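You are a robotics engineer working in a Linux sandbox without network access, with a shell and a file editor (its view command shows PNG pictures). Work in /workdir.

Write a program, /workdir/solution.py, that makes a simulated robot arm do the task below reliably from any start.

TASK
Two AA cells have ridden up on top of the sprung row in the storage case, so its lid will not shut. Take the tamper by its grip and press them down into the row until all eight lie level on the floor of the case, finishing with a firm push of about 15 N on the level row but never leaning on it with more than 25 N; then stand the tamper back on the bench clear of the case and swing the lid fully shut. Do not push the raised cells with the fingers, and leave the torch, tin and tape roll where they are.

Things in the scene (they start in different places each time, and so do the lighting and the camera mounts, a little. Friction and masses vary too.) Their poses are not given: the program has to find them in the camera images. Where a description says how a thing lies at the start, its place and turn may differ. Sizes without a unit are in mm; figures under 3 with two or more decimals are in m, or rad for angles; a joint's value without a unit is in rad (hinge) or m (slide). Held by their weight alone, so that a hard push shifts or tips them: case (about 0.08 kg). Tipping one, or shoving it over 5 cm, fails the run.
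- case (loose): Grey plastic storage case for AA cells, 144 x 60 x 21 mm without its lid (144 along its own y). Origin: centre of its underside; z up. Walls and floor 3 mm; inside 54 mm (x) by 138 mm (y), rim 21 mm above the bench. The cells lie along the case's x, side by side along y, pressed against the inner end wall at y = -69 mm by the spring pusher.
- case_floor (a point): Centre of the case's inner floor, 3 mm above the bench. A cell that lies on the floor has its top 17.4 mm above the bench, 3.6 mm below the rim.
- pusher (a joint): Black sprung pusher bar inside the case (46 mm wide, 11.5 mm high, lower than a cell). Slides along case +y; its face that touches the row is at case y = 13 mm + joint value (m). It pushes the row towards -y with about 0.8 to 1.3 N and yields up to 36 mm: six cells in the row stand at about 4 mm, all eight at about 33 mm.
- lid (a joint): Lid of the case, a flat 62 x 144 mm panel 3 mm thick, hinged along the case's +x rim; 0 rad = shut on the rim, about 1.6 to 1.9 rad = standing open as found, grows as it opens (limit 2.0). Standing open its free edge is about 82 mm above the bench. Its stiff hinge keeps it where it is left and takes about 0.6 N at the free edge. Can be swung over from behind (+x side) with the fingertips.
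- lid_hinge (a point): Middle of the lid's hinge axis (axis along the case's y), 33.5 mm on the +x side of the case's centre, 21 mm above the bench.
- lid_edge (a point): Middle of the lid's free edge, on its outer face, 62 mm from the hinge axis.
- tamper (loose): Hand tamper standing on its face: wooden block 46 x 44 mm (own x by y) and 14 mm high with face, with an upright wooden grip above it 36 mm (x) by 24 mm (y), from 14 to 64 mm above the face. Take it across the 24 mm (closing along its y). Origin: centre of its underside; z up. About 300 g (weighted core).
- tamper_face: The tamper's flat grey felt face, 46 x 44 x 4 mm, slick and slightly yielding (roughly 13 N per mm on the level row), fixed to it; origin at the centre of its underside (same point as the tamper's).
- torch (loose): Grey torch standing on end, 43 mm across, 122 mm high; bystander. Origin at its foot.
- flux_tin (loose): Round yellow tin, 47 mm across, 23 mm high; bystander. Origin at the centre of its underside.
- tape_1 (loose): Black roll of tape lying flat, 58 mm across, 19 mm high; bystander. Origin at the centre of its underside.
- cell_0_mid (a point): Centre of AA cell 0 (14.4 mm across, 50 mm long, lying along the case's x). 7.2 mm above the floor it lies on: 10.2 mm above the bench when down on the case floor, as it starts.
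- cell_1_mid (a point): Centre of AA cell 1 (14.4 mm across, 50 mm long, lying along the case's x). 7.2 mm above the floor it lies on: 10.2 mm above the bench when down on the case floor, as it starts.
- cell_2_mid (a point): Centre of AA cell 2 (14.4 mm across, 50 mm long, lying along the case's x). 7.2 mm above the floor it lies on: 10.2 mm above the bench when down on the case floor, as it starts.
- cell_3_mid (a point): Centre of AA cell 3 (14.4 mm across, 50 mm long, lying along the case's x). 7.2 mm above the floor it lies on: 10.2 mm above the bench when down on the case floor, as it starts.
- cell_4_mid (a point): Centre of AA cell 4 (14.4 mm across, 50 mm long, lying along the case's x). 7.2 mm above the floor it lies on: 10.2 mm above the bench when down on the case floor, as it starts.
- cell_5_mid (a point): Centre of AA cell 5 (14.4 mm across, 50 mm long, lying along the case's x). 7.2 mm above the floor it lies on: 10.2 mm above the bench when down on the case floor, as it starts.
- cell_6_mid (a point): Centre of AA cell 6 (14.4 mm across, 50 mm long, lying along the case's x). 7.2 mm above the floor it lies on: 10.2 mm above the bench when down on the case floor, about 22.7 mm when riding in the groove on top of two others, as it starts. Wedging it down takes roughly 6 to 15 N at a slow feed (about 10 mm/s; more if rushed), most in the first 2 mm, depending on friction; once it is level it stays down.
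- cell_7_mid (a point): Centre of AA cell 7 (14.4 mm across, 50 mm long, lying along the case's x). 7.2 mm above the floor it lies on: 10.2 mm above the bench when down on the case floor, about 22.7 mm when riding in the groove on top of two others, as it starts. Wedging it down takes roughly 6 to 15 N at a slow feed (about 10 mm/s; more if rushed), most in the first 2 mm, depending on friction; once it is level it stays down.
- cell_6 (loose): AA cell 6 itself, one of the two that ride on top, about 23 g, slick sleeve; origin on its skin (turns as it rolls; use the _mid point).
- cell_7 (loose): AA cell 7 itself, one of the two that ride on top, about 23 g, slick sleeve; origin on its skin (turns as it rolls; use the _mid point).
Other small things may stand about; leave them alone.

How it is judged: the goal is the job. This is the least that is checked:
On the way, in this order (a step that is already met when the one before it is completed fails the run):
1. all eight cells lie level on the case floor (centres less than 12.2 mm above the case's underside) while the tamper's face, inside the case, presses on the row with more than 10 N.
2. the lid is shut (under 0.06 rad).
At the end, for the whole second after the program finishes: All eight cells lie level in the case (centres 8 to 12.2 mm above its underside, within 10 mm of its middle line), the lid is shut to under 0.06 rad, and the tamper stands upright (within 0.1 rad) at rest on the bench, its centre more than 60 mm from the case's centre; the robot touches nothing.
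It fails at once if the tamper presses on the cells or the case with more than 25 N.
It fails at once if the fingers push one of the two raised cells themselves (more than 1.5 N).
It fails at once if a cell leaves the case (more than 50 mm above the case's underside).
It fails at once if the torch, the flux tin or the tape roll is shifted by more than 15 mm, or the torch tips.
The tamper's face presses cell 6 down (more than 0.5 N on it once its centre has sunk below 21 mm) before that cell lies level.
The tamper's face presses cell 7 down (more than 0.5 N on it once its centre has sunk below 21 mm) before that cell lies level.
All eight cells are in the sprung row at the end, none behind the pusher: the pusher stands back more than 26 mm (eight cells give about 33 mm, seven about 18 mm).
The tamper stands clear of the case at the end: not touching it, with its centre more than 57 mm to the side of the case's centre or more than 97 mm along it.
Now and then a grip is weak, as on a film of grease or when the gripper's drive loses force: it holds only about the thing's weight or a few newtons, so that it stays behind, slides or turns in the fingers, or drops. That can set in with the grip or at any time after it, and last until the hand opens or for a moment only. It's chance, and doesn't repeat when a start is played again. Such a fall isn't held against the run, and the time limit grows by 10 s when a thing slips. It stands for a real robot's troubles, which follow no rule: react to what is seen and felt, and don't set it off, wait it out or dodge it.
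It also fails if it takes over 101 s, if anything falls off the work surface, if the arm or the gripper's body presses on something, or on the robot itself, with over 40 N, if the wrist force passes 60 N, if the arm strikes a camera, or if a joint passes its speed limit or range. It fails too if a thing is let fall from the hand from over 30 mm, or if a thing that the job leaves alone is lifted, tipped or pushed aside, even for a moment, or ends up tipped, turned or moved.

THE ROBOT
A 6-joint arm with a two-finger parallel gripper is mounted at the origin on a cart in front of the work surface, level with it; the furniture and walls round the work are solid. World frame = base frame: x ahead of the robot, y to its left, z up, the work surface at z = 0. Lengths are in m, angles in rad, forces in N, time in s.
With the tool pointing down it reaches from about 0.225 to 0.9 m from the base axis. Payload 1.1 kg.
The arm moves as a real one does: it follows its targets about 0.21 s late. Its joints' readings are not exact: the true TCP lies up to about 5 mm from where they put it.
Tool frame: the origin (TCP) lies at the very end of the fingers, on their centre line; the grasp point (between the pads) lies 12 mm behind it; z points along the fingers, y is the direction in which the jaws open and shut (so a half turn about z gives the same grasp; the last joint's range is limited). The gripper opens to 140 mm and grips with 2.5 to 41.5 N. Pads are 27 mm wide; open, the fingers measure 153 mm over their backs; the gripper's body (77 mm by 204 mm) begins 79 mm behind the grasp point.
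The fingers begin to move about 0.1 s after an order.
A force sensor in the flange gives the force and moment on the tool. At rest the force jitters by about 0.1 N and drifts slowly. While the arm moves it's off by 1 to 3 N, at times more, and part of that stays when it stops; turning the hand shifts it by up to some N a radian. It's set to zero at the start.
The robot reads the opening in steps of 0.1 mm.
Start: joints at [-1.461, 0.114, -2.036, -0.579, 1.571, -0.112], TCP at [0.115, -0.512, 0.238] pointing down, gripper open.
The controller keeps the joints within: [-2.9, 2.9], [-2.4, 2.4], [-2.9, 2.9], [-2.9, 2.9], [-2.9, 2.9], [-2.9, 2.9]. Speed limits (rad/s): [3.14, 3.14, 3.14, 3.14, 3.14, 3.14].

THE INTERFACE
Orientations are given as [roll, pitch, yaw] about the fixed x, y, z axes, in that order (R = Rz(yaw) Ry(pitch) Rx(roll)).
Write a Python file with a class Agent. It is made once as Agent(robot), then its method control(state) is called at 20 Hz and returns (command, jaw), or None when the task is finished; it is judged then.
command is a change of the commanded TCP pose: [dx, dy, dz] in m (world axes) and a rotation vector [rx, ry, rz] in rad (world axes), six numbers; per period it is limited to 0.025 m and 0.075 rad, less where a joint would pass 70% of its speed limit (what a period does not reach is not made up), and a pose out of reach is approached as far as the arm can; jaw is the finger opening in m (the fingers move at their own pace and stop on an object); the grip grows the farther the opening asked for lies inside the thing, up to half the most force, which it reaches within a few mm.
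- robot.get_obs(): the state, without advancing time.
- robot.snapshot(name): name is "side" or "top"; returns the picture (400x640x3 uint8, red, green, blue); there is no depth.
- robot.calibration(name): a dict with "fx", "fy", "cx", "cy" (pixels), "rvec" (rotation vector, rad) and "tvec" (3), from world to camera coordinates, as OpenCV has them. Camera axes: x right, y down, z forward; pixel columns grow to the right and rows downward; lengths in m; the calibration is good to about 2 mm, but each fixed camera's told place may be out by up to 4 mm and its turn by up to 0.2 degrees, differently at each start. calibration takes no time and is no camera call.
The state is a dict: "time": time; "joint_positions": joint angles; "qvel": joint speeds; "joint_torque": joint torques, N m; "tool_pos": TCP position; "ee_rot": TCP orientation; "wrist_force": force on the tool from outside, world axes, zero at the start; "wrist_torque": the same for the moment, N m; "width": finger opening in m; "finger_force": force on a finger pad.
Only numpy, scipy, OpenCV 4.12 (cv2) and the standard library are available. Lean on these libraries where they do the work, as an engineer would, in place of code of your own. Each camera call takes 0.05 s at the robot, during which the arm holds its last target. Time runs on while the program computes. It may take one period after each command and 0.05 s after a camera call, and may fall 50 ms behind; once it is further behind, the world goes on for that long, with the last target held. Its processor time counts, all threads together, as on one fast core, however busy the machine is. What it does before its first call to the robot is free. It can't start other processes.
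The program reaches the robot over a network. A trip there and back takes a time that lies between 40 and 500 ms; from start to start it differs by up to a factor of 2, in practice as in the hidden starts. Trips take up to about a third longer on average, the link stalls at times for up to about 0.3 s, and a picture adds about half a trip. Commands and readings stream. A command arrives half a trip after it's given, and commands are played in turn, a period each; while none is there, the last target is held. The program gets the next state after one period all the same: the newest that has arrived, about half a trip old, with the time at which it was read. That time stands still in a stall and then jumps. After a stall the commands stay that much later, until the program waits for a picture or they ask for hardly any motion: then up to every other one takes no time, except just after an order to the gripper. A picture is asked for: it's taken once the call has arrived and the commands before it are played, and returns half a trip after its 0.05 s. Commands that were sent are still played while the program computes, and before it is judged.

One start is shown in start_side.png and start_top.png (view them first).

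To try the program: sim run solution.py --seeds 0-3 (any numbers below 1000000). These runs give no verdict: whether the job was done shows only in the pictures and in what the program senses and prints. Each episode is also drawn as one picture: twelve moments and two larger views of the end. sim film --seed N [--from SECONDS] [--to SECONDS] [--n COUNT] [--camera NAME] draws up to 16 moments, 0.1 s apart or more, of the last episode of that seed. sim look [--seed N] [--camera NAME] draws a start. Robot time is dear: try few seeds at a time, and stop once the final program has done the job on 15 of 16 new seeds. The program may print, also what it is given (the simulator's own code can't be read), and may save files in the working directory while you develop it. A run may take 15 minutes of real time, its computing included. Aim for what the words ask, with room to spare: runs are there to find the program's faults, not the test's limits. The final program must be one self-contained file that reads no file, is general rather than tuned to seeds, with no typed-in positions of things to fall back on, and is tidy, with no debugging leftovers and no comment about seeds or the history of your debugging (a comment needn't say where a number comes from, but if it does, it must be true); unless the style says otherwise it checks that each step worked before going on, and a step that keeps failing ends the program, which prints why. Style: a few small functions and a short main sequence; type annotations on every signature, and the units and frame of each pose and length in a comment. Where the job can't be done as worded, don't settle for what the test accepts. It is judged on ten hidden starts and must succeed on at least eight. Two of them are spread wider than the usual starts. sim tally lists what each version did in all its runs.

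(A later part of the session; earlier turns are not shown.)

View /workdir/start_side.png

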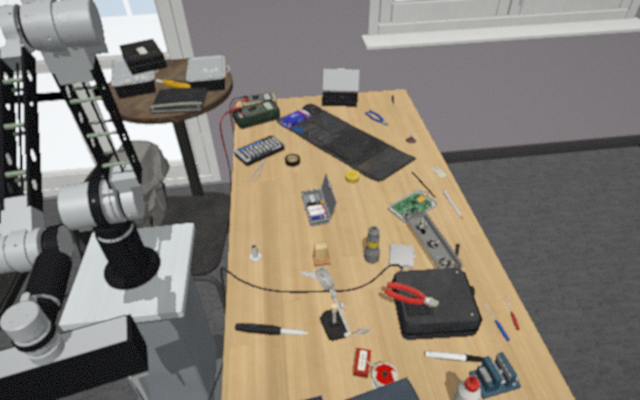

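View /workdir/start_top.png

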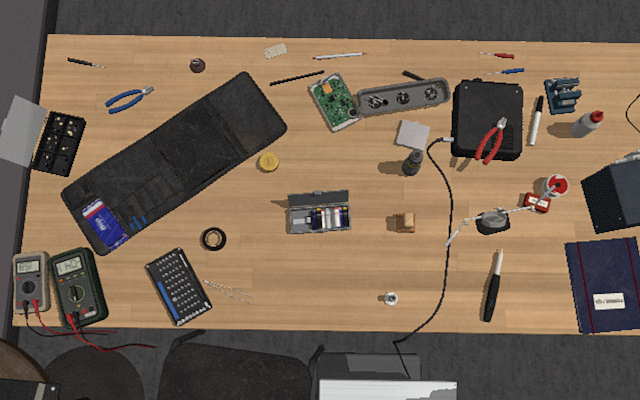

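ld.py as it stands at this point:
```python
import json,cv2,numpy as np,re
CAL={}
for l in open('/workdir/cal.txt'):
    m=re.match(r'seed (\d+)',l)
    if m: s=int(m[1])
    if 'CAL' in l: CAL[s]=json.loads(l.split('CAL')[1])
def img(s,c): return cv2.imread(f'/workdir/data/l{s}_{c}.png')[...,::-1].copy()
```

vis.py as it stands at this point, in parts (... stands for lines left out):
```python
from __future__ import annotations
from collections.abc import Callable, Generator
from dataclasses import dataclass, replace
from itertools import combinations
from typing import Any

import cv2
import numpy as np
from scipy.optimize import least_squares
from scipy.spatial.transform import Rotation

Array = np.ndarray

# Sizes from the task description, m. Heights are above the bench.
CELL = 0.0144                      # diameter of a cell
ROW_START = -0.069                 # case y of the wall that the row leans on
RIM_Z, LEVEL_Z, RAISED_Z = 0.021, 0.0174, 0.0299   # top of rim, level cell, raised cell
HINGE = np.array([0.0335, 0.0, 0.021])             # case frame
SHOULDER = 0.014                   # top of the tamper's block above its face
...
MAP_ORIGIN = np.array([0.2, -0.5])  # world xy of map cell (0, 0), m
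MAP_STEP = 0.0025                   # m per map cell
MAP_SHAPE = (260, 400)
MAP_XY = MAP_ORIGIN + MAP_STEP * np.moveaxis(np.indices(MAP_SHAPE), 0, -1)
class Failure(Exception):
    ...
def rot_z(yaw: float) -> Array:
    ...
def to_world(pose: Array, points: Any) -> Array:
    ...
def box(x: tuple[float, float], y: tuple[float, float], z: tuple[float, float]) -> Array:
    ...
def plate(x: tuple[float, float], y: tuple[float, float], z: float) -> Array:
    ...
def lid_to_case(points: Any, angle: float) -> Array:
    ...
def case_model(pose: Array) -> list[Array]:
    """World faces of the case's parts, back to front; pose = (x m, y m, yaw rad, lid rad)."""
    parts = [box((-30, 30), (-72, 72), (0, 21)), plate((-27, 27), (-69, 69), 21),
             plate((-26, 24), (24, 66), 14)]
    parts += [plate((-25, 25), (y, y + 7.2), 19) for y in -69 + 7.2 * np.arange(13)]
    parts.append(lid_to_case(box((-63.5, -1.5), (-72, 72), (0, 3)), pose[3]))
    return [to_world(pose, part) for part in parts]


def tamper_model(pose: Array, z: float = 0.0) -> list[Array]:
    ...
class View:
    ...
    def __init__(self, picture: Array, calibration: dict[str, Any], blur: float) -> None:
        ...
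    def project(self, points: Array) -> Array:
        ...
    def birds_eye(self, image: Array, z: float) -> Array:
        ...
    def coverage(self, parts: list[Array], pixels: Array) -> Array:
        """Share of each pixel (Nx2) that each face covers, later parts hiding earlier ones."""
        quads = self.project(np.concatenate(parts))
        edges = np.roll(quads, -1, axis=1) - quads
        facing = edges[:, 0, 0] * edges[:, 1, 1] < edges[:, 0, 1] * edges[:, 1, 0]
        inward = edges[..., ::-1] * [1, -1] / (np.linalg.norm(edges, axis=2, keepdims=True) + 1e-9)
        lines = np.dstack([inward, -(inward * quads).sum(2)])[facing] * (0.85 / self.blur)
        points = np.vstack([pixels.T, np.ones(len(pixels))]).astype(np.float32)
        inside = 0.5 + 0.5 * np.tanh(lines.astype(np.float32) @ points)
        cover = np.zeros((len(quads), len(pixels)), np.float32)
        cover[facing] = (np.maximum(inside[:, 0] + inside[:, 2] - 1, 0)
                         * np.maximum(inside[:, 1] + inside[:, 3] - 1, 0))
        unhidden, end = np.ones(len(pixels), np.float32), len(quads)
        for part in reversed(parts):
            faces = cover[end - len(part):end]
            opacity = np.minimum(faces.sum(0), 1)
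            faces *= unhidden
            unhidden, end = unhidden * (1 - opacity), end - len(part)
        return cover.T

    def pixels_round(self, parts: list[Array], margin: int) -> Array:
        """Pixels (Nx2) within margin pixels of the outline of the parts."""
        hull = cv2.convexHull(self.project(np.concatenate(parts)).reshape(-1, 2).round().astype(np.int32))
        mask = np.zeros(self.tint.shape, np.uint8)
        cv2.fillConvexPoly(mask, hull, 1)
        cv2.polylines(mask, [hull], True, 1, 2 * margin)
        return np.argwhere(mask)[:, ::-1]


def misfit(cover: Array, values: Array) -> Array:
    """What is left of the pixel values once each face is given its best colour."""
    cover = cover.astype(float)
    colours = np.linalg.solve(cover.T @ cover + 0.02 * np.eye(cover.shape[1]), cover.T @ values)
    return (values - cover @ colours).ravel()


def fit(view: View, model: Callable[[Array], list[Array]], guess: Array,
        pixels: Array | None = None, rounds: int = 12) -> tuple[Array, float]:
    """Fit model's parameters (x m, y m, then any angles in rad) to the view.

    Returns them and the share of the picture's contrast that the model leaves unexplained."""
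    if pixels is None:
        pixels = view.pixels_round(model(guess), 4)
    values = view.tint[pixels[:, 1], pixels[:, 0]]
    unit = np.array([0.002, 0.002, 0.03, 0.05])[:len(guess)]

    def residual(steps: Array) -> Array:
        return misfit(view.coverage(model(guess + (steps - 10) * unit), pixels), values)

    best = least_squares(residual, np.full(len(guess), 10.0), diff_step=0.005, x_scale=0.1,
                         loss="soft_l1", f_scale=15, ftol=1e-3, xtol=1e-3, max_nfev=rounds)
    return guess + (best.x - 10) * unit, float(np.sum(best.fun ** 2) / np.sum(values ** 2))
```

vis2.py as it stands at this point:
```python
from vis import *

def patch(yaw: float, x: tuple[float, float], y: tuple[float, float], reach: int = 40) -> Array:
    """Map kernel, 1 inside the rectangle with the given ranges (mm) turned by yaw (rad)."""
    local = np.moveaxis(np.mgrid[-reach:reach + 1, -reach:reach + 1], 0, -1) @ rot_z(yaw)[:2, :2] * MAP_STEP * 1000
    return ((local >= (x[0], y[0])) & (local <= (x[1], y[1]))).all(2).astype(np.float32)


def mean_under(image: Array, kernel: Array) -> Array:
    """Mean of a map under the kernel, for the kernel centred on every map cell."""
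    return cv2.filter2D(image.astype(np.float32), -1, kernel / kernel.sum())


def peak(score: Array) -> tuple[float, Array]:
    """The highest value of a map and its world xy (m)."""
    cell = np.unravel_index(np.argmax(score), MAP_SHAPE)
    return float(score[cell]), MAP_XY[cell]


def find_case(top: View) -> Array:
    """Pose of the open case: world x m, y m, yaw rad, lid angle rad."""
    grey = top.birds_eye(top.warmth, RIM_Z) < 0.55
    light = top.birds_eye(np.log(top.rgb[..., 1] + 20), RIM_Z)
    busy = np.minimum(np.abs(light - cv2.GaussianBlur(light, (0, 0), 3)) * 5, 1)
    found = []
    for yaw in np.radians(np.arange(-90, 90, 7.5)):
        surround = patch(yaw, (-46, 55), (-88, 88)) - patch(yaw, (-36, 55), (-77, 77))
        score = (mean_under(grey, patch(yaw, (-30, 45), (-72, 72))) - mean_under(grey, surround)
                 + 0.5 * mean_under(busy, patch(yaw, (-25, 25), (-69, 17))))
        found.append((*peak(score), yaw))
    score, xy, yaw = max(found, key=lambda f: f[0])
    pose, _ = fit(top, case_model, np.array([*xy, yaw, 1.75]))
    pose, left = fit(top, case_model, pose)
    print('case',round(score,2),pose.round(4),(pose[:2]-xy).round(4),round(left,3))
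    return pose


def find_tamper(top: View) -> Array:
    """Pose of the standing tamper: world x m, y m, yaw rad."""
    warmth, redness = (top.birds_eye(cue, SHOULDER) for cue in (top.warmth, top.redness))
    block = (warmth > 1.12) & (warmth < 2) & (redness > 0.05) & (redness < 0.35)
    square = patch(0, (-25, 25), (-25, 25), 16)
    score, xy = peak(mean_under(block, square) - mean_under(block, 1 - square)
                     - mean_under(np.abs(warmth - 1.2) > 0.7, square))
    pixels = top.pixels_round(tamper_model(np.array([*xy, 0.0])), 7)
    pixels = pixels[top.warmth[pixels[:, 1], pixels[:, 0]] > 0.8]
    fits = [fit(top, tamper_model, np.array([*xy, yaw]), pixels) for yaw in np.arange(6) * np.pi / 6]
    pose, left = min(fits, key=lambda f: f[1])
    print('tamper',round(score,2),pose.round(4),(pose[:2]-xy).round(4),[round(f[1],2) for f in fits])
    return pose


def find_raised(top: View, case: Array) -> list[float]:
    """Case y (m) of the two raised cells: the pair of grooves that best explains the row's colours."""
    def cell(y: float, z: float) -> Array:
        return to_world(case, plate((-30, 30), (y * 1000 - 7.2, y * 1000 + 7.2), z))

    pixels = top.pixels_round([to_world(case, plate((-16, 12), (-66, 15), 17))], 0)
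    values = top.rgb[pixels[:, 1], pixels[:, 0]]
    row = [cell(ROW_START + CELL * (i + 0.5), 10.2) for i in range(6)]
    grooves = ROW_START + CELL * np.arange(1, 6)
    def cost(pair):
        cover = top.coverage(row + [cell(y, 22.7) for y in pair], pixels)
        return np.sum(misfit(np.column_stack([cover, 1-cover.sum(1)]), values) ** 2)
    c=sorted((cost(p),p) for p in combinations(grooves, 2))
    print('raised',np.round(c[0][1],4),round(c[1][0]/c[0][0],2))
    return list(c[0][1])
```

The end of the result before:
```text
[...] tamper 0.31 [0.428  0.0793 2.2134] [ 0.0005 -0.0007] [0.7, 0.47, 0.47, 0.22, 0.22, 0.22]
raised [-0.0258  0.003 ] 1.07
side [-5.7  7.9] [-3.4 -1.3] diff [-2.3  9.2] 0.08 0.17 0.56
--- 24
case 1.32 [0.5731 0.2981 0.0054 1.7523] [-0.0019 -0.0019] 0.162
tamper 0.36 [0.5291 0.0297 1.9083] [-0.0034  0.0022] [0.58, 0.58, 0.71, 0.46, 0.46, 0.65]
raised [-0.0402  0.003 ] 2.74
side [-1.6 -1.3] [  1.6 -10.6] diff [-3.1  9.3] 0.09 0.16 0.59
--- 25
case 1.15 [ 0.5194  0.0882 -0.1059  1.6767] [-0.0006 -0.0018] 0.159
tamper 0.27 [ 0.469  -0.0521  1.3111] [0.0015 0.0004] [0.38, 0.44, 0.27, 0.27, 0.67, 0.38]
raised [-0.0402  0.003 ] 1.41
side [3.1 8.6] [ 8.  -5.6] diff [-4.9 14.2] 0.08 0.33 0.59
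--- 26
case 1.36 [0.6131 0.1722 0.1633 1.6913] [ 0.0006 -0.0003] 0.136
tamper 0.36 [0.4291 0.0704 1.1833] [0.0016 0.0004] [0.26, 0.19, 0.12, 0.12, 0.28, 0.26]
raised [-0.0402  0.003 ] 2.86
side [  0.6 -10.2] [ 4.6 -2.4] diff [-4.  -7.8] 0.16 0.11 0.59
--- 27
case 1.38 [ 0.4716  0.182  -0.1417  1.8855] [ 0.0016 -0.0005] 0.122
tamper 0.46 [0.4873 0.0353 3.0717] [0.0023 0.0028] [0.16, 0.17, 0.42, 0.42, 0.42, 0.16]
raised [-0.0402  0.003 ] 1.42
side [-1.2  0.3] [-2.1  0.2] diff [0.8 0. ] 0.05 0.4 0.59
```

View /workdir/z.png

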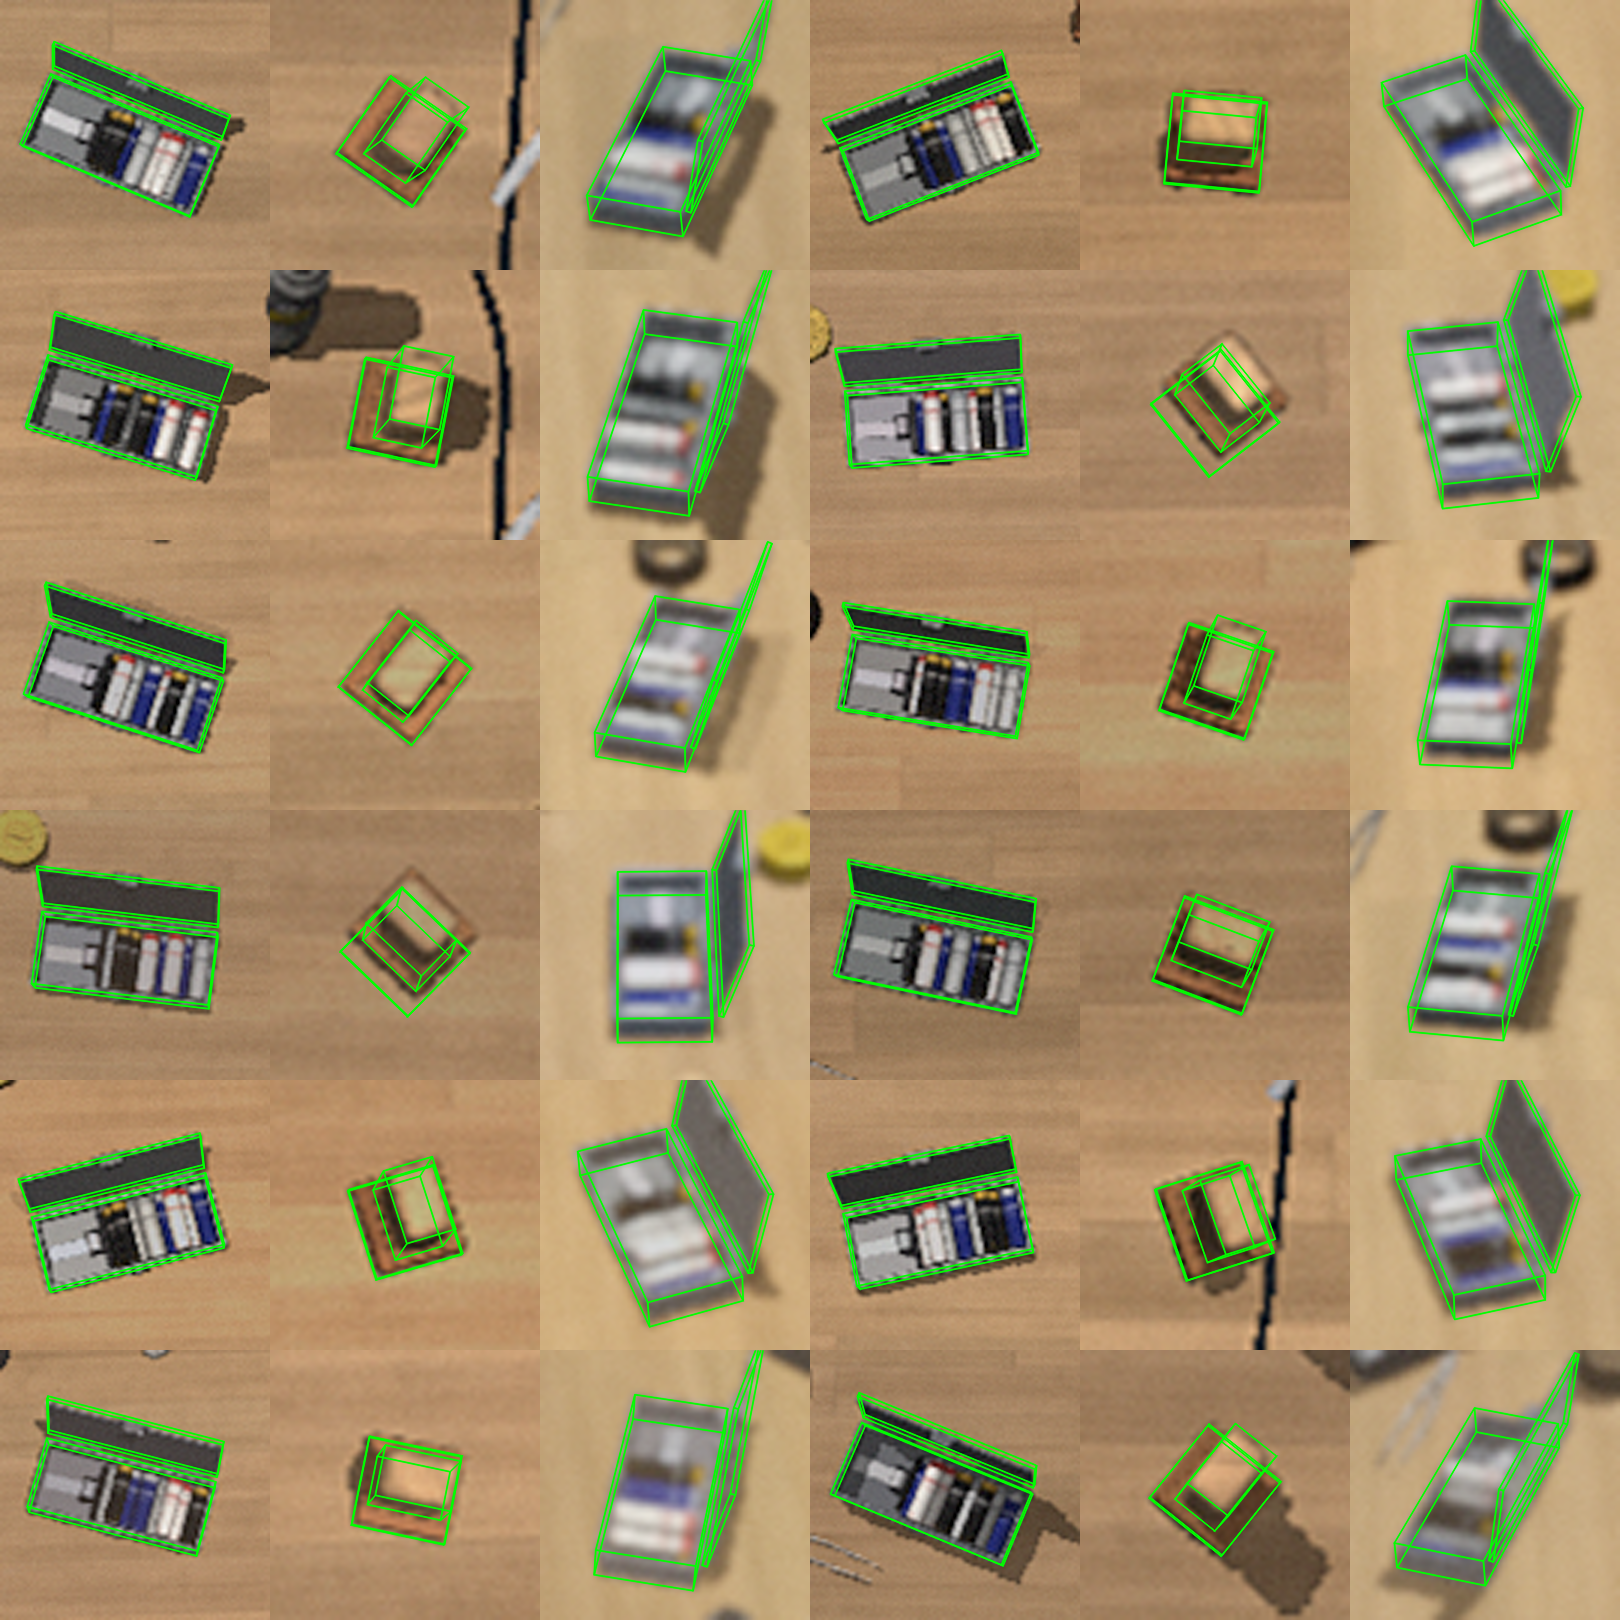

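```bash
cd /workdir; python - <<'E'
s=open('vis.py').read()
s=s.replace("import least_squares","import approx_fprime, least_squares")
s=s.replace("(steps - 10) * unit","steps * unit").replace("(best.x - 10) * unit","best.x * unit")
s=s.replace('''np.full(len(guess), 10.0), diff_step=0.005, x_scale=0.1,
''','''np.zeros(len(guess)), lambda s: approx_fprime(s, residual, 0.05),
''').replace("ftol=1e-3, xtol=1e-3","ftol=1e-4, xtol=1e-2")
open('vis.py','w').write(s)
E
cat > t3.py <<'E'
from ld import *
from vis2 import *
import vis,vis2,io,contextlib
out=[]
def pan(v,parts,n):
    c=v.project(np.concatenate(parts)).reshape(-1,2).mean(0).round().astype(int)
    px=np.argwhere(np.ones((2*n,2*n)))[:,::-1]+c-n
    val=v.tint[px[:,1],px[:,0]]; r=misfit(v.coverage(parts,px),val)
    f=lambda a:cv2.resize(np.dstack([np.clip(a.reshape(2*n,2*n)*1.3+150,0,255).astype(np.uint8)]*3),(240,240),interpolation=cv2.INTER_NEAREST)
    return np.hstack([cv2.resize(v.rgb[c[1]-n:c[1]+n,c[0]-n:c[0]+n,::-1].astype(np.uint8),(240,240),interpolation=cv2.INTER_NEAREST),f(val),f(r)])
for s in (1,4,7,8,12,16,10):
    top=View(img(s,'top'),CAL[s]['top'],0.55)
    c=find_case(top);tp=find_tamper(top)
    for b in (0.7,0.9,1.3,1.5,1.1):
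      side=View(img(s,'side'),CAL[s]['side'],b)
      cs,l1=fit(side,lambda p:case_model(np.r_[p,c[2:]]),c[:2],rounds=30)
      ts,l2=fit(side,lambda p:tamper_model(np.r_[p,tp[2]]),tp[:2],rounds=30)
      print(b,'side',((cs-c[:2])*1000).round(1),((ts-tp[:2])*1000).round(1),'diff',((cs-c[:2]-ts+tp[:2])*1000).round(1),round(l1,3),round(l2,3))
    out.append(np.hstack([pan(side,case_model(np.r_[cs,c[2:]]),30),pan(side,tamper_model(np.r_[ts,tp[2]]),15)]))
cv2.imwrite('z.png',np.vstack(out))
E
export OMP_NUM_THREADS=1 OPENBLAS_NUM_THREADS=1; python t3.py
```

View /workdir/z.png

```text
case 1.36 [0.4513 0.22   0.3545 1.7317] [ 0.0013 -0.    ] 0.121
tamper 0.39 [0.5588 0.0869 1.4545] [ 0.0013 -0.0006] [0.33, 0.55, 0.23, 0.23, 0.23, 0.33]
0.7 side [ 5.2 -7.3] [ 5.9 -2.8] diff [-0.7 -4.6] 0.064 0.093
0.9 side [  3.3 -10.5] [ 5.9 -3.3] diff [-2.6 -7.2] 0.059 0.077
1.3 side [  3.3 -12.4] [ 6.  -3.1] diff [-2.6 -9.3] 0.055 0.073
1.5 side [  3.4 -13. ] [ 6. -3.] diff [ -2.6 -10.1] 0.055 0.08
1.1 side [  3.2 -11.6] [ 5.9 -3.3] diff [-2.7 -8.3] 0.057 0.071
case 1.37 [ 0.4864  0.296  -0.343   1.8184] [0.0014 0.001 ] 0.099
tamper 0.37 [ 0.4124  0.0596 -0.7038] [-0.0001 -0.0004] [0.13, 0.6, 0.48, 0.72, 0.13, 0.13]
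0.7 side [ 0.2 -5.3] [ 3.4 -2.9] diff [-3.2 -2.4] 0.053 0.091
0.9 side [ 0.5 -5.2] [ 3.3 -4.4] diff [-2.8 -0.9] 0.047 0.085
1.3 side [ 1. -5.] [ 3.1 -6.2] diff [-2.1  1.2] 0.045 0.079
1.5 side [ 1.3 -5.2] [ 3.1 -6.7] diff [-1.9  1.5] 0.047 0.081
1.1 side [ 0.8 -5. ] [ 3.2 -5.5] diff [-2.4  0.4] 0.045 0.081
case 1.38 [ 0.432   0.262  -0.2211  1.8494] [-0.0005 -0.0005] 0.105
tamper 0.36 [0.5574 0.0308 1.1887] [0.0024 0.0008] [0.3, 0.23, 0.19, 0.19, 0.41, 0.3]
0.7 side [-6.4 -6.1] [-4.3 -2.1] diff [-2.1 -4. ] 0.058 0.077
0.9 side [-6.2 -5.8] [-4.2 -2.2] diff [-2.  -3.5] 0.054 0.07
1.3 side [-5.7 -5.7] [-3.9 -2.6] diff [-1.8 -3.1] 0.054 0.07
1.5 side [-5.4 -5.7] [-3.9 -2.8] diff [-1.5 -2.9] 0.056 0.075
1.1 side [-6.  -5.7] [-4.  -2.4] diff [-1.9 -3.3] 0.053 0.068
case 1.38 [0.49   0.1845 0.2263 1.8014] [ 0.0025 -0.0005] 0.114
tamper 0.4 [ 0.5216 -0.0148  0.2622] [-0.0009  0.0002] [0.33, 0.33, 0.71, 0.42, 0.44, 0.58]
0.7 side [ 2.9 -7.4] [ 3.6 -7.7] diff [-0.7  0.3] 0.062 0.127
0.9 side [ 2.7 -8.7] [ 3.3 -8.1] diff [-0.6 -0.7] 0.054 0.119
1.3 side [  2.7 -10.6] [ 2.7 -8.6] diff [ 0. -2.] 0.047 0.118
1.5 side [  2.7 -11.1] [ 2.4 -8.8] diff [ 0.3 -2.3] 0.047 0.124
1.1 side [ 2.7 -9.9] [ 3.  -8.3] diff [-0.3 -1.6] 0.049 0.116
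case 1.39 [ 0.4768  0.3302 -0.2623  1.7096] [ 0.0018 -0.0023] 0.115
tamper 0.38 [0.5161 0.0447 0.4531] [0.0036 0.0022] [0.14, 0.14, 0.14, 0.31, 0.31, 0.36]
0.7 side [-8.7 -8.4] [-3.5  2.4] diff [ -5.2 -10.8] 0.05 0.1
0.9 side [-8.2 -8.6] [-3.7  2.5] diff [ -4.5 -11.1] 0.047 0.096
1.3 side [-6.9 -8.3] [-4.1 -4.7] diff [-2.7 -3.6] 0.047 0.092
1.5 side [-6.2 -7.9] [-4.4 -5.1] diff [-1.8 -2.9] 0.049 0.09
1.1 side [-7.6 -8.5] [-3.9  2.6] diff [ -3.8 -11.1] 0.046 0.098
case 1.35 [ 0.5092  0.2727 -0.1231  1.6797] [-0.0008 -0.0023] 0.12
tamper 0.46 [ 0.4413  0.0128 -0.0686] [0.0013 0.0028] [0.14, 0.14, 0.39, 0.4, 0.4, 0.14]
0.7 side [-0.3 -5.3] [3.7 1.9] diff [-4.  -7.2] 0.059 0.059
0.9 side [-0.2 -7.7] [3.8 1.6] diff [-4.  -9.3] 0.055 0.053
1.3 side [ 0.1 -6.8] [3.9 1.2] diff [-3.8 -8. ] 0.054 0.053
1.5 side [ 0.  -6.4] [4.  1.1] diff [-4.  -7.5] 0.054 0.057
1.1 side [-0.  -7.3] [3.8 1.3] diff [-3.8 -8.6] 0.054 0.052
case 1.31 [ 0.6298  0.1627 -0.2868  1.7544] [-0.0002  0.0002] 0.113
tamper 0.39 [0.43   0.012  1.3315] [ 0.     -0.0005] [0.3, 0.31, 0.14, 0.14, 0.64, 0.3]
0.7 side [-3.4  7. ] [-1.2  0.6] diff [-2.2  6.4] 0.06 0.113
0.9 side [-3.3  6.5] [-1.   0.3] diff [-2.2  6.2] 0.057 0.109
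1.3 side [-2.9  4.7] [-0.8  0.1] diff [-2.1  4.6] 0.057 0.115
1.5 side [-2.9  3.7] [-0.7 -0. ] diff [-2.2  3.7] 0.059 0.124
1.1 side [-3.   5.9] [-0.9  0.2] diff [-2.1  5.7] 0.057 0.11
```

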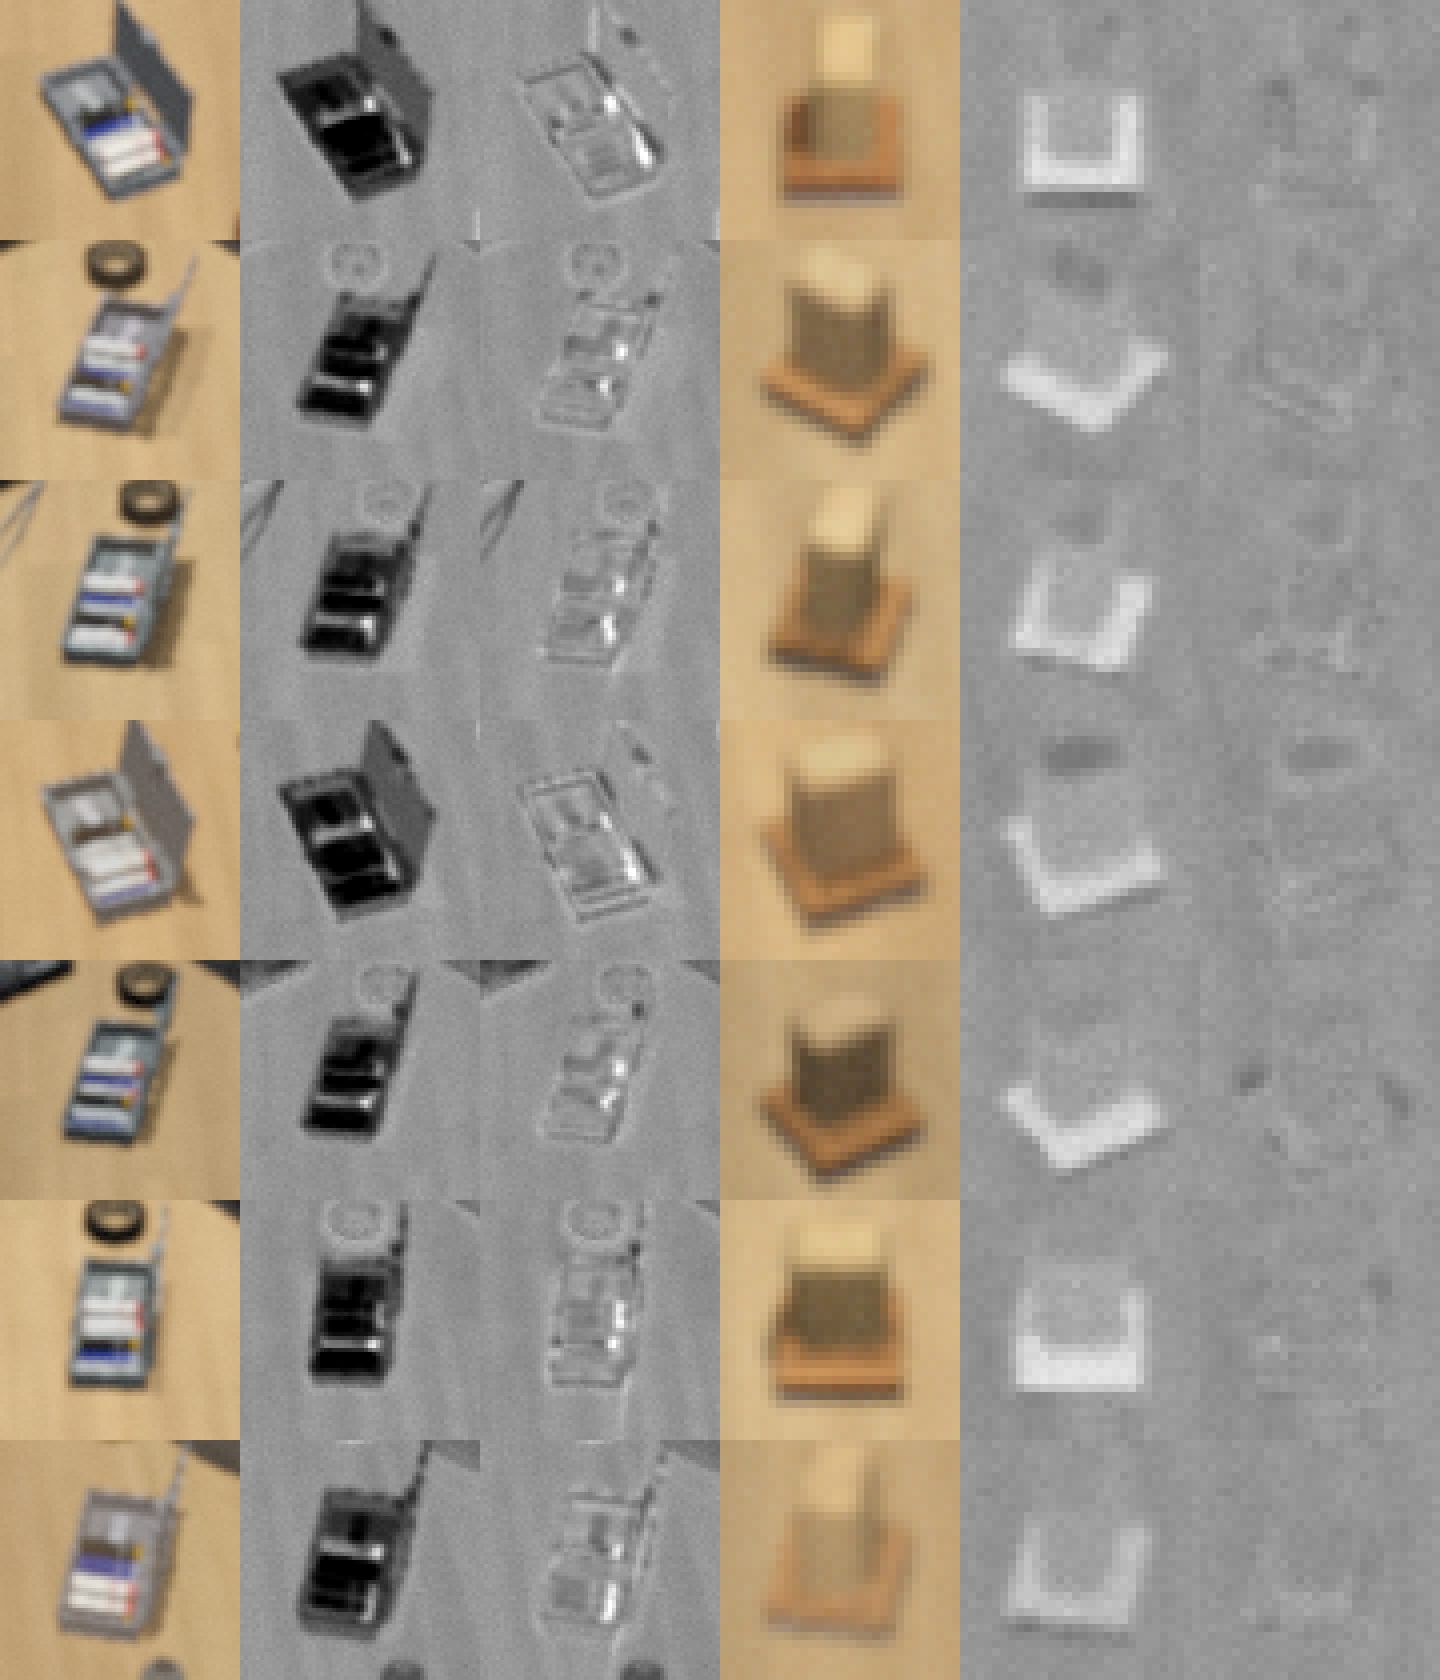

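```bash
cd /workdir; cp vis.py vis_a.py; cp vis2.py vis2_a.py; python - <<'E'
s=open('vis.py').read()
a=s.index("    parts = [box((-30, 30)");b=s.index("    return [to_world(pose, part) for")
s=s[:a]+'''    parts = [box((-30, 30), (-72, 72), (0, 21)),
             lid_to_case(box((-64.5, -2.5), (-72, 72), (0, 3)), pose[3])]
'''+s[b:]
s=s.replace("Share of each pixel (Nx2) that each face covers","Share of each pixel (Nx2) that each part covers")
a=s.index("        unhidden, end =");b=s.index("    def pixels_round")
s=s[:a]+'''        starts = np.cumsum([0] + [len(part) for part in parts[:-1]])
        cover = np.minimum(np.add.reduceat(cover, starts), 1)
        for i in range(1, len(parts)):
            cover[:i] *= 1 - cover[i]
        return cover.T

'''+s[b:]
a=s.index("def misfit")
s=s[:a]+'''def fit(view: View, model: Callable[[Array], list[Array]], shades: Array, guess: Array,
        pixels: Array | None = None) -> tuple[Array, float]:
    if pixels is None:
        pixels = view.pixels_round(model(guess), 5)
    values = np.clip(view.warmth[pixels[:, 1], pixels[:, 0]], 0, 1.6) - 1
    unit = np.array([0.002, 0.002, 0.03, 0.05])[:len(guess)]
    scale = np.abs(shades).max()

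    def residual(steps: Array) -> Array:
        shape = view.coverage(model(guess + steps * unit), pixels) @ shades
        basis = np.column_stack([shape, np.ones(len(shape))])
        return (values - basis @ np.linalg.lstsq(basis, values, rcond=None)[0]) / scale

    best = least_squares(residual, np.zeros(len(guess)), lambda s: approx_fprime(s, residual, 0.05),
                         loss="soft_l1", f_scale=0.15, ftol=1e-4, xtol=1e-2, max_nfev=15)
    return guess + best.x * unit, float(np.mean(best.fun ** 2) * scale ** 2 / np.var(values))
CASE_SHADES=np.array([-1.,-1]); TAMPER_SHADES=np.array([-0.5,0.4,0])
'''
open('vis.py','w').write(s)
s=open('vis2.py').read()
s=s.replace("case_model, ","case_model, CASE_SHADES, ").replace("tamper_model, ","tamper_model, TAMPER_SHADES, ")
open('vis2.py','w').write(s)
E
cat > t4.py <<'E'
from ld import *
from vis2 import *
import vis_a,sys,io,contextlib
exec(open('vis2_a.py').read().replace('from vis import','from vis_a import'),A:={})
D=[];out=[]
def pan(v,parts,sh,n):
    c=v.project(np.concatenate(parts)).reshape(-1,2).mean(0).round().astype(int)
    px=np.argwhere(np.ones((2*n,2*n)))[:,::-1]+c-n
    val=np.clip(v.warmth[px[:,1],px[:,0]],0,1.6)-1; r=val-v.coverage(parts,px)@sh
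    f=lambda a:cv2.resize(np.dstack([np.clip(a.reshape(2*n,2*n)*100/abs(sh).max()+128,0,255).astype(np.uint8)]*3),(240,240),interpolation=cv2.INTER_NEAREST)
    return np.hstack([f(val),f(r)])
for s in range(28):
    with contextlib.redirect_stdout(io.StringIO()) as o:
        top=View(img(s,'top'),CAL[s]['top'],0.9)
        c=find_case(top);tp=find_tamper(top)
    with contextlib.redirect_stdout(io.StringIO()):
        ta=vis_a.View(img(s,'top'),CAL[s]['top'],0.55);ca=A['find_case'](ta)
    side=View(img(s,'side'),CAL[s]['side'],1.3)
    cs,l1=fit(side,lambda p:case_model(np.r_[p,c[2:]]),CASE_SHADES,c[:2])
    px=side.pixels_round(tamper_model(tp),5)
    ts,l2=fit(side,lambda p:tamper_model(np.r_[p,tp[2]]),TAMPER_SHADES,tp[:2])
    d=(cs-c[:2]-ts+tp[:2])*1000;D.append(d)
    print(s,((c-ca)*1000).round(1),'side',((cs-c[:2])*1000).round(1),((ts-tp[:2])*1000).round(1),'diff',d.round(1),round(l1,2),round(l2,2),o.getvalue().split('\n')[1])
    out.append(np.hstack([pan(top,case_model(c),CASE_SHADES,40),pan(top,tamper_model(tp),TAMPER_SHADES,18),pan(side,case_model(np.r_[cs,c[2:]]),CASE_SHADES,30),pan(side,tamper_model(np.r_[ts,tp[2]]),TAMPER_SHADES,15)]))
print(np.median(D,0),np.std(D,0))
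cv2.imwrite('z.png',np.vstack([out[i] for i in (1,3,6,12,16,20,24)]))
E
export OMP_NUM_THREADS=1 OPENBLAS_NUM_THREADS=1; python t4.py
```

View /workdir/z.png

```text
0 [-0.9 -0.4  0.7  5. ] side [-4.4  3.5] [4.8 4.5] diff [-9.2 -0.9] 0.09 0.67 tamper 0.36 [ 0.4967 -0.0969 -0.6268] [ 0.0017 -0.0019] [0.06, 0.4, 0.4, 0.4, 0.06, 0.06]
1 [ -0.6  -0.1   2.6 -66.9] side [ 5.  -6.2] [ 5.1 -4.7] diff [-0.2 -1.5] 0.13 0.11 tamper 0.39 [0.5594 0.0869 1.4545] [ 0.0019 -0.0006] [0.5, 0.5, 0.07, 0.07, 0.07, 0.5]
2 [  0.1  -0.3   0.8 -17.5] side [-1.   5.5] [6.  9.9] diff [-7.  -4.4] 0.16 0.87 tamper 0.39 [ 0.5569 -0.106   2.8898] [ 0.0019 -0.001 ] [0.09, 0.09, 0.34, 0.34, 0.62, 0.09]
3 [-0.5 -0.2  2.2 -2.2] side [1.3 0.2] [1.6 1.2] diff [-0.3 -1.1] 0.16 0.2 tamper 0.31 [0.5882 0.0069 0.6588] [ 0.0107 -0.0006] [0.11, 0.11, 0.11, 0.39, 0.39, 0.4]
4 [-0.8  0.1 -0.5  6. ] side [3.4 2.7] [ 2.7 -2.6] diff [0.7 5.3] 0.11 0.25 tamper 0.37 [ 0.4128  0.0593 -0.7054] [ 0.0003 -0.0007] [0.09, 0.51, 0.51, 0.09, 0.09, 0.09]
5 [-0.1  1.   0.1 -7.4] side [-0.5  7. ] [1.2 3.4] diff [-1.7  3.5] 0.23 0.25 tamper 0.41 [ 0.5313 -0.0129 -0.3613] [ 0.0013 -0.0004] [0.17, 0.45, 0.45, 0.45, 0.17, 0.17]
6 [ 0.1  0.5 -1.4 -9.3] side [1.9 6.8] [3.9 6.5] diff [-2.   0.3] 0.19 0.27 tamper 0.28 [0.534  0.0548 0.8027] [ 0.0165 -0.0002] [0.2, 0.96, 0.96, 0.94, 0.95, 0.43]
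7 [-1.1 -0.1  0.1  6.5] side [-2.3  4.1] [-2.5  2.7] diff [0.2 1.4] 0.16 0.24 tamper 0.36 [0.558  0.0304 1.1967] [0.003  0.0004] [0.53, 0.11, 0.11, 0.11, 0.11, 0.53]
8 [-0.3 -0.4  3.6 -3.6] side [ 1.7 -2.8] [ 1.1 -2.6] diff [ 0.6 -0.2] 0.15 0.22 tamper 0.4 [ 0.5228 -0.0158  3.3877] [ 0.0003 -0.0008] [0.22, 0.22, 0.22, 0.4, 0.4, 0.22]
9 [  0.    0.   -0.5 -13.6] side [-11.2   6. ] [-10.    3.2] diff [-1.2  2.8] 0.23 0.24 tamper 0.37 [ 0.4106 -0.11    3.4608] [ 0.0006 -0.0025] [0.14, 0.14, 0.14, 0.5, 0.5, 0.14]
10 [  0.2  -0.3   2.5 -80.6] side [-0.5  8.1] [-0.5  6.5] diff [0.  1.6] 0.23 0.14 tamper 0.39 [0.4305 0.0115 1.3327] [ 0.0005 -0.001 ] [0.46, 0.1, 0.1, 0.1, 0.1, 0.46]
11 [ -0.4   0.6  -5.1 -60.6] side [5.7 6.4] [7.3 6.2] diff [-1.7  0.2] 0.14 0.3 tamper 0.37 [ 0.5035 -0.0346  2.461 ] [0.001  0.0004] [0.05, 0.43, 0.43, 0.43, 0.05, 0.05]
12 [-0.7  0.2 -0.9  3.1] side [-5.7  2.1] [-5.   0.4] diff [-0.7  1.7] 0.18 0.22 tamper 0.38 [0.5161 0.0439 0.4569] [0.0036 0.0014] [0.09, 0.09, 0.09, 0.37, 0.37, 0.38]
13 [ -0.   -0.8   2.5 -11.6] side [-4.2  4.4] [-4.9  4. ] diff [0.7 0.4] 0.17 0.49 tamper 0.37 [ 0.4654 -0.0408  2.0143] [ 0.0004 -0.0008] [0.47, 0.47, 0.47, 0.1, 0.1, 0.1]
14 [  0.1   0.7   1.8 -69.3] side [ 0.  -9.2] [ 2.  -5.4] diff [-1.9 -3.8] 0.22 0.18 tamper 0.37 [0.4881 0.009  2.6165] [ 0.0006 -0.001 ] [0.08, 0.47, 0.47, 0.47, 0.08, 0.08]
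15 [-0.7  0.1 -0.2  2.1] side [0.1 0.6] [-0.5 -0.5] diff [0.6 1.1] 0.11 0.22 tamper 0.3 [ 0.5549 -0.0434  0.7267] [ 0.0074 -0.0009] [0.26, 0.26, 0.26, 0.64, 0.47, 0.47]
16 [ -0.2  -0.4  -1.6 -76.3] side [2.8 2.9] [ 3.2 -0.1] diff [-0.4  3. ] 0.14 0.31 tamper 0.46 [ 0.4419  0.0117 -0.0656] [0.0019 0.0017] [0.09, 0.09, 0.4, 0.4, 0.4, 0.09]
17 [-0.  -0.2 -2.  -7.7] side [-0.8 -5.8] [ 1.  -5.2] diff [-1.8 -0.7] 0.16 0.19 tamper 0.34 [ 0.4446 -0.0195 -0.3845] [-0.0004  0.0005] [0.11, 0.53, 0.53, 0.53, 0.11, 0.11]
18 [  0.    0.6   1.1 -62.8] side [-4.  6.] [-3.9  1.4] diff [-0.   4.7] 0.13 0.27 tamper 0.39 [ 0.4725 -0.0347  1.6684] [0.0025 0.0003] [0.41, 0.41, 0.11, 0.11, 0.11, 0.41]
19 [  0.   -0.7   3.7 -84.6] side [-1.8 -2.1] [ 0.2 -4.5] diff [-2.   2.4] 0.1 0.69 tamper 0.33 [0.4845 0.0202 0.8473] [-0.0005  0.0002] [0.08, 0.08, 0.08, 0.08, 0.49, 0.49]
20 [ -0.   -0.6   0.2 -62.1] side [ 2.5 -1.3] [ 11.4 -19.6] diff [-8.8 18.3] 0.23 0.78 tamper 0.24 [ 0.4918 -0.0862  1.6099] [0.0043 0.0013] [0.31, 0.31, 0.3, 0.3, 0.3, 0.31]
21 [  3.1  -2.2  -3.1 -67.2] side [-9.  -4.4] [-6.5 -4.5] diff [-2.5  0. ] 0.14 0.59 tamper 0.34 [ 0.4643 -0.0537  1.0912] [ 0.0018 -0.0012] [0.4, 0.12, 0.12, 0.12, 0.12, 0.4]
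22 [ -0.3  -0.4   1.7 -70.3] side [-3.2  7.1] [-1.1  3.8] diff [-2.   3.3] 0.2 0.25 tamper 0.33 [ 0.5716 -0.0707  0.592 ] [ 0.0066 -0.0007] [0.17, 0.17, 0.17, 0.46, 0.46, 0.46]
23 [  0.3   0.2  -3.5 -74.9] side [-5.1  4.9] [-4.   4.4] diff [-1.1  0.6] 0.34 0.18 tamper 0.31 [0.4289 0.0786 2.2145] [ 0.0014 -0.0014] [0.49, 0.49, 0.49, 0.09, 0.09, 0.09]
24 [  0.5  -0.3   1.2 -84.2] side [  0.5 -11.1] [  0.3 -11.6] diff [0.2 0.4] 0.55 0.37 tamper 0.36 [0.5309 0.0288 1.8933] [-0.0016  0.0013] [0.52, 0.52, 0.56, 0.37, 0.37, 0.37]
25 [  0.5   0.    3.  -77.9] side [3.2 8.8] [3.9 8.3] diff [-0.7  0.4] 0.18 0.62 tamper 0.27 [ 0.4696 -0.0524  1.3069] [0.0021 0.0001] [0.34, 0.13, 0.13, 0.13, 0.13, 0.34]
26 [  0.8  -0.2   3.3 -89.4] side [ 1.7 -6.3] [ 3.4 -4.1] diff [-1.7 -2.2] 0.27 0.25 tamper 0.36 [0.4291 0.0704 1.1842] [0.0016 0.0004] [0.48, 0.08, 0.08, 0.08, 0.6, 0.48]
27 [-1.2  0.1  0.6 11.1] side [-1.3  5.1] [-1.7  6.9] diff [ 0.4 -1.8] 0.15 0.58 tamper 0.46 [ 0.4876  0.0346 -0.0726] [0.0026 0.0021] [0.07, 0.07, 0.43, 0.43, 0.43, 0.07]
[-0.90266144  0.44530599] [2.55681709 3.97327849]
```

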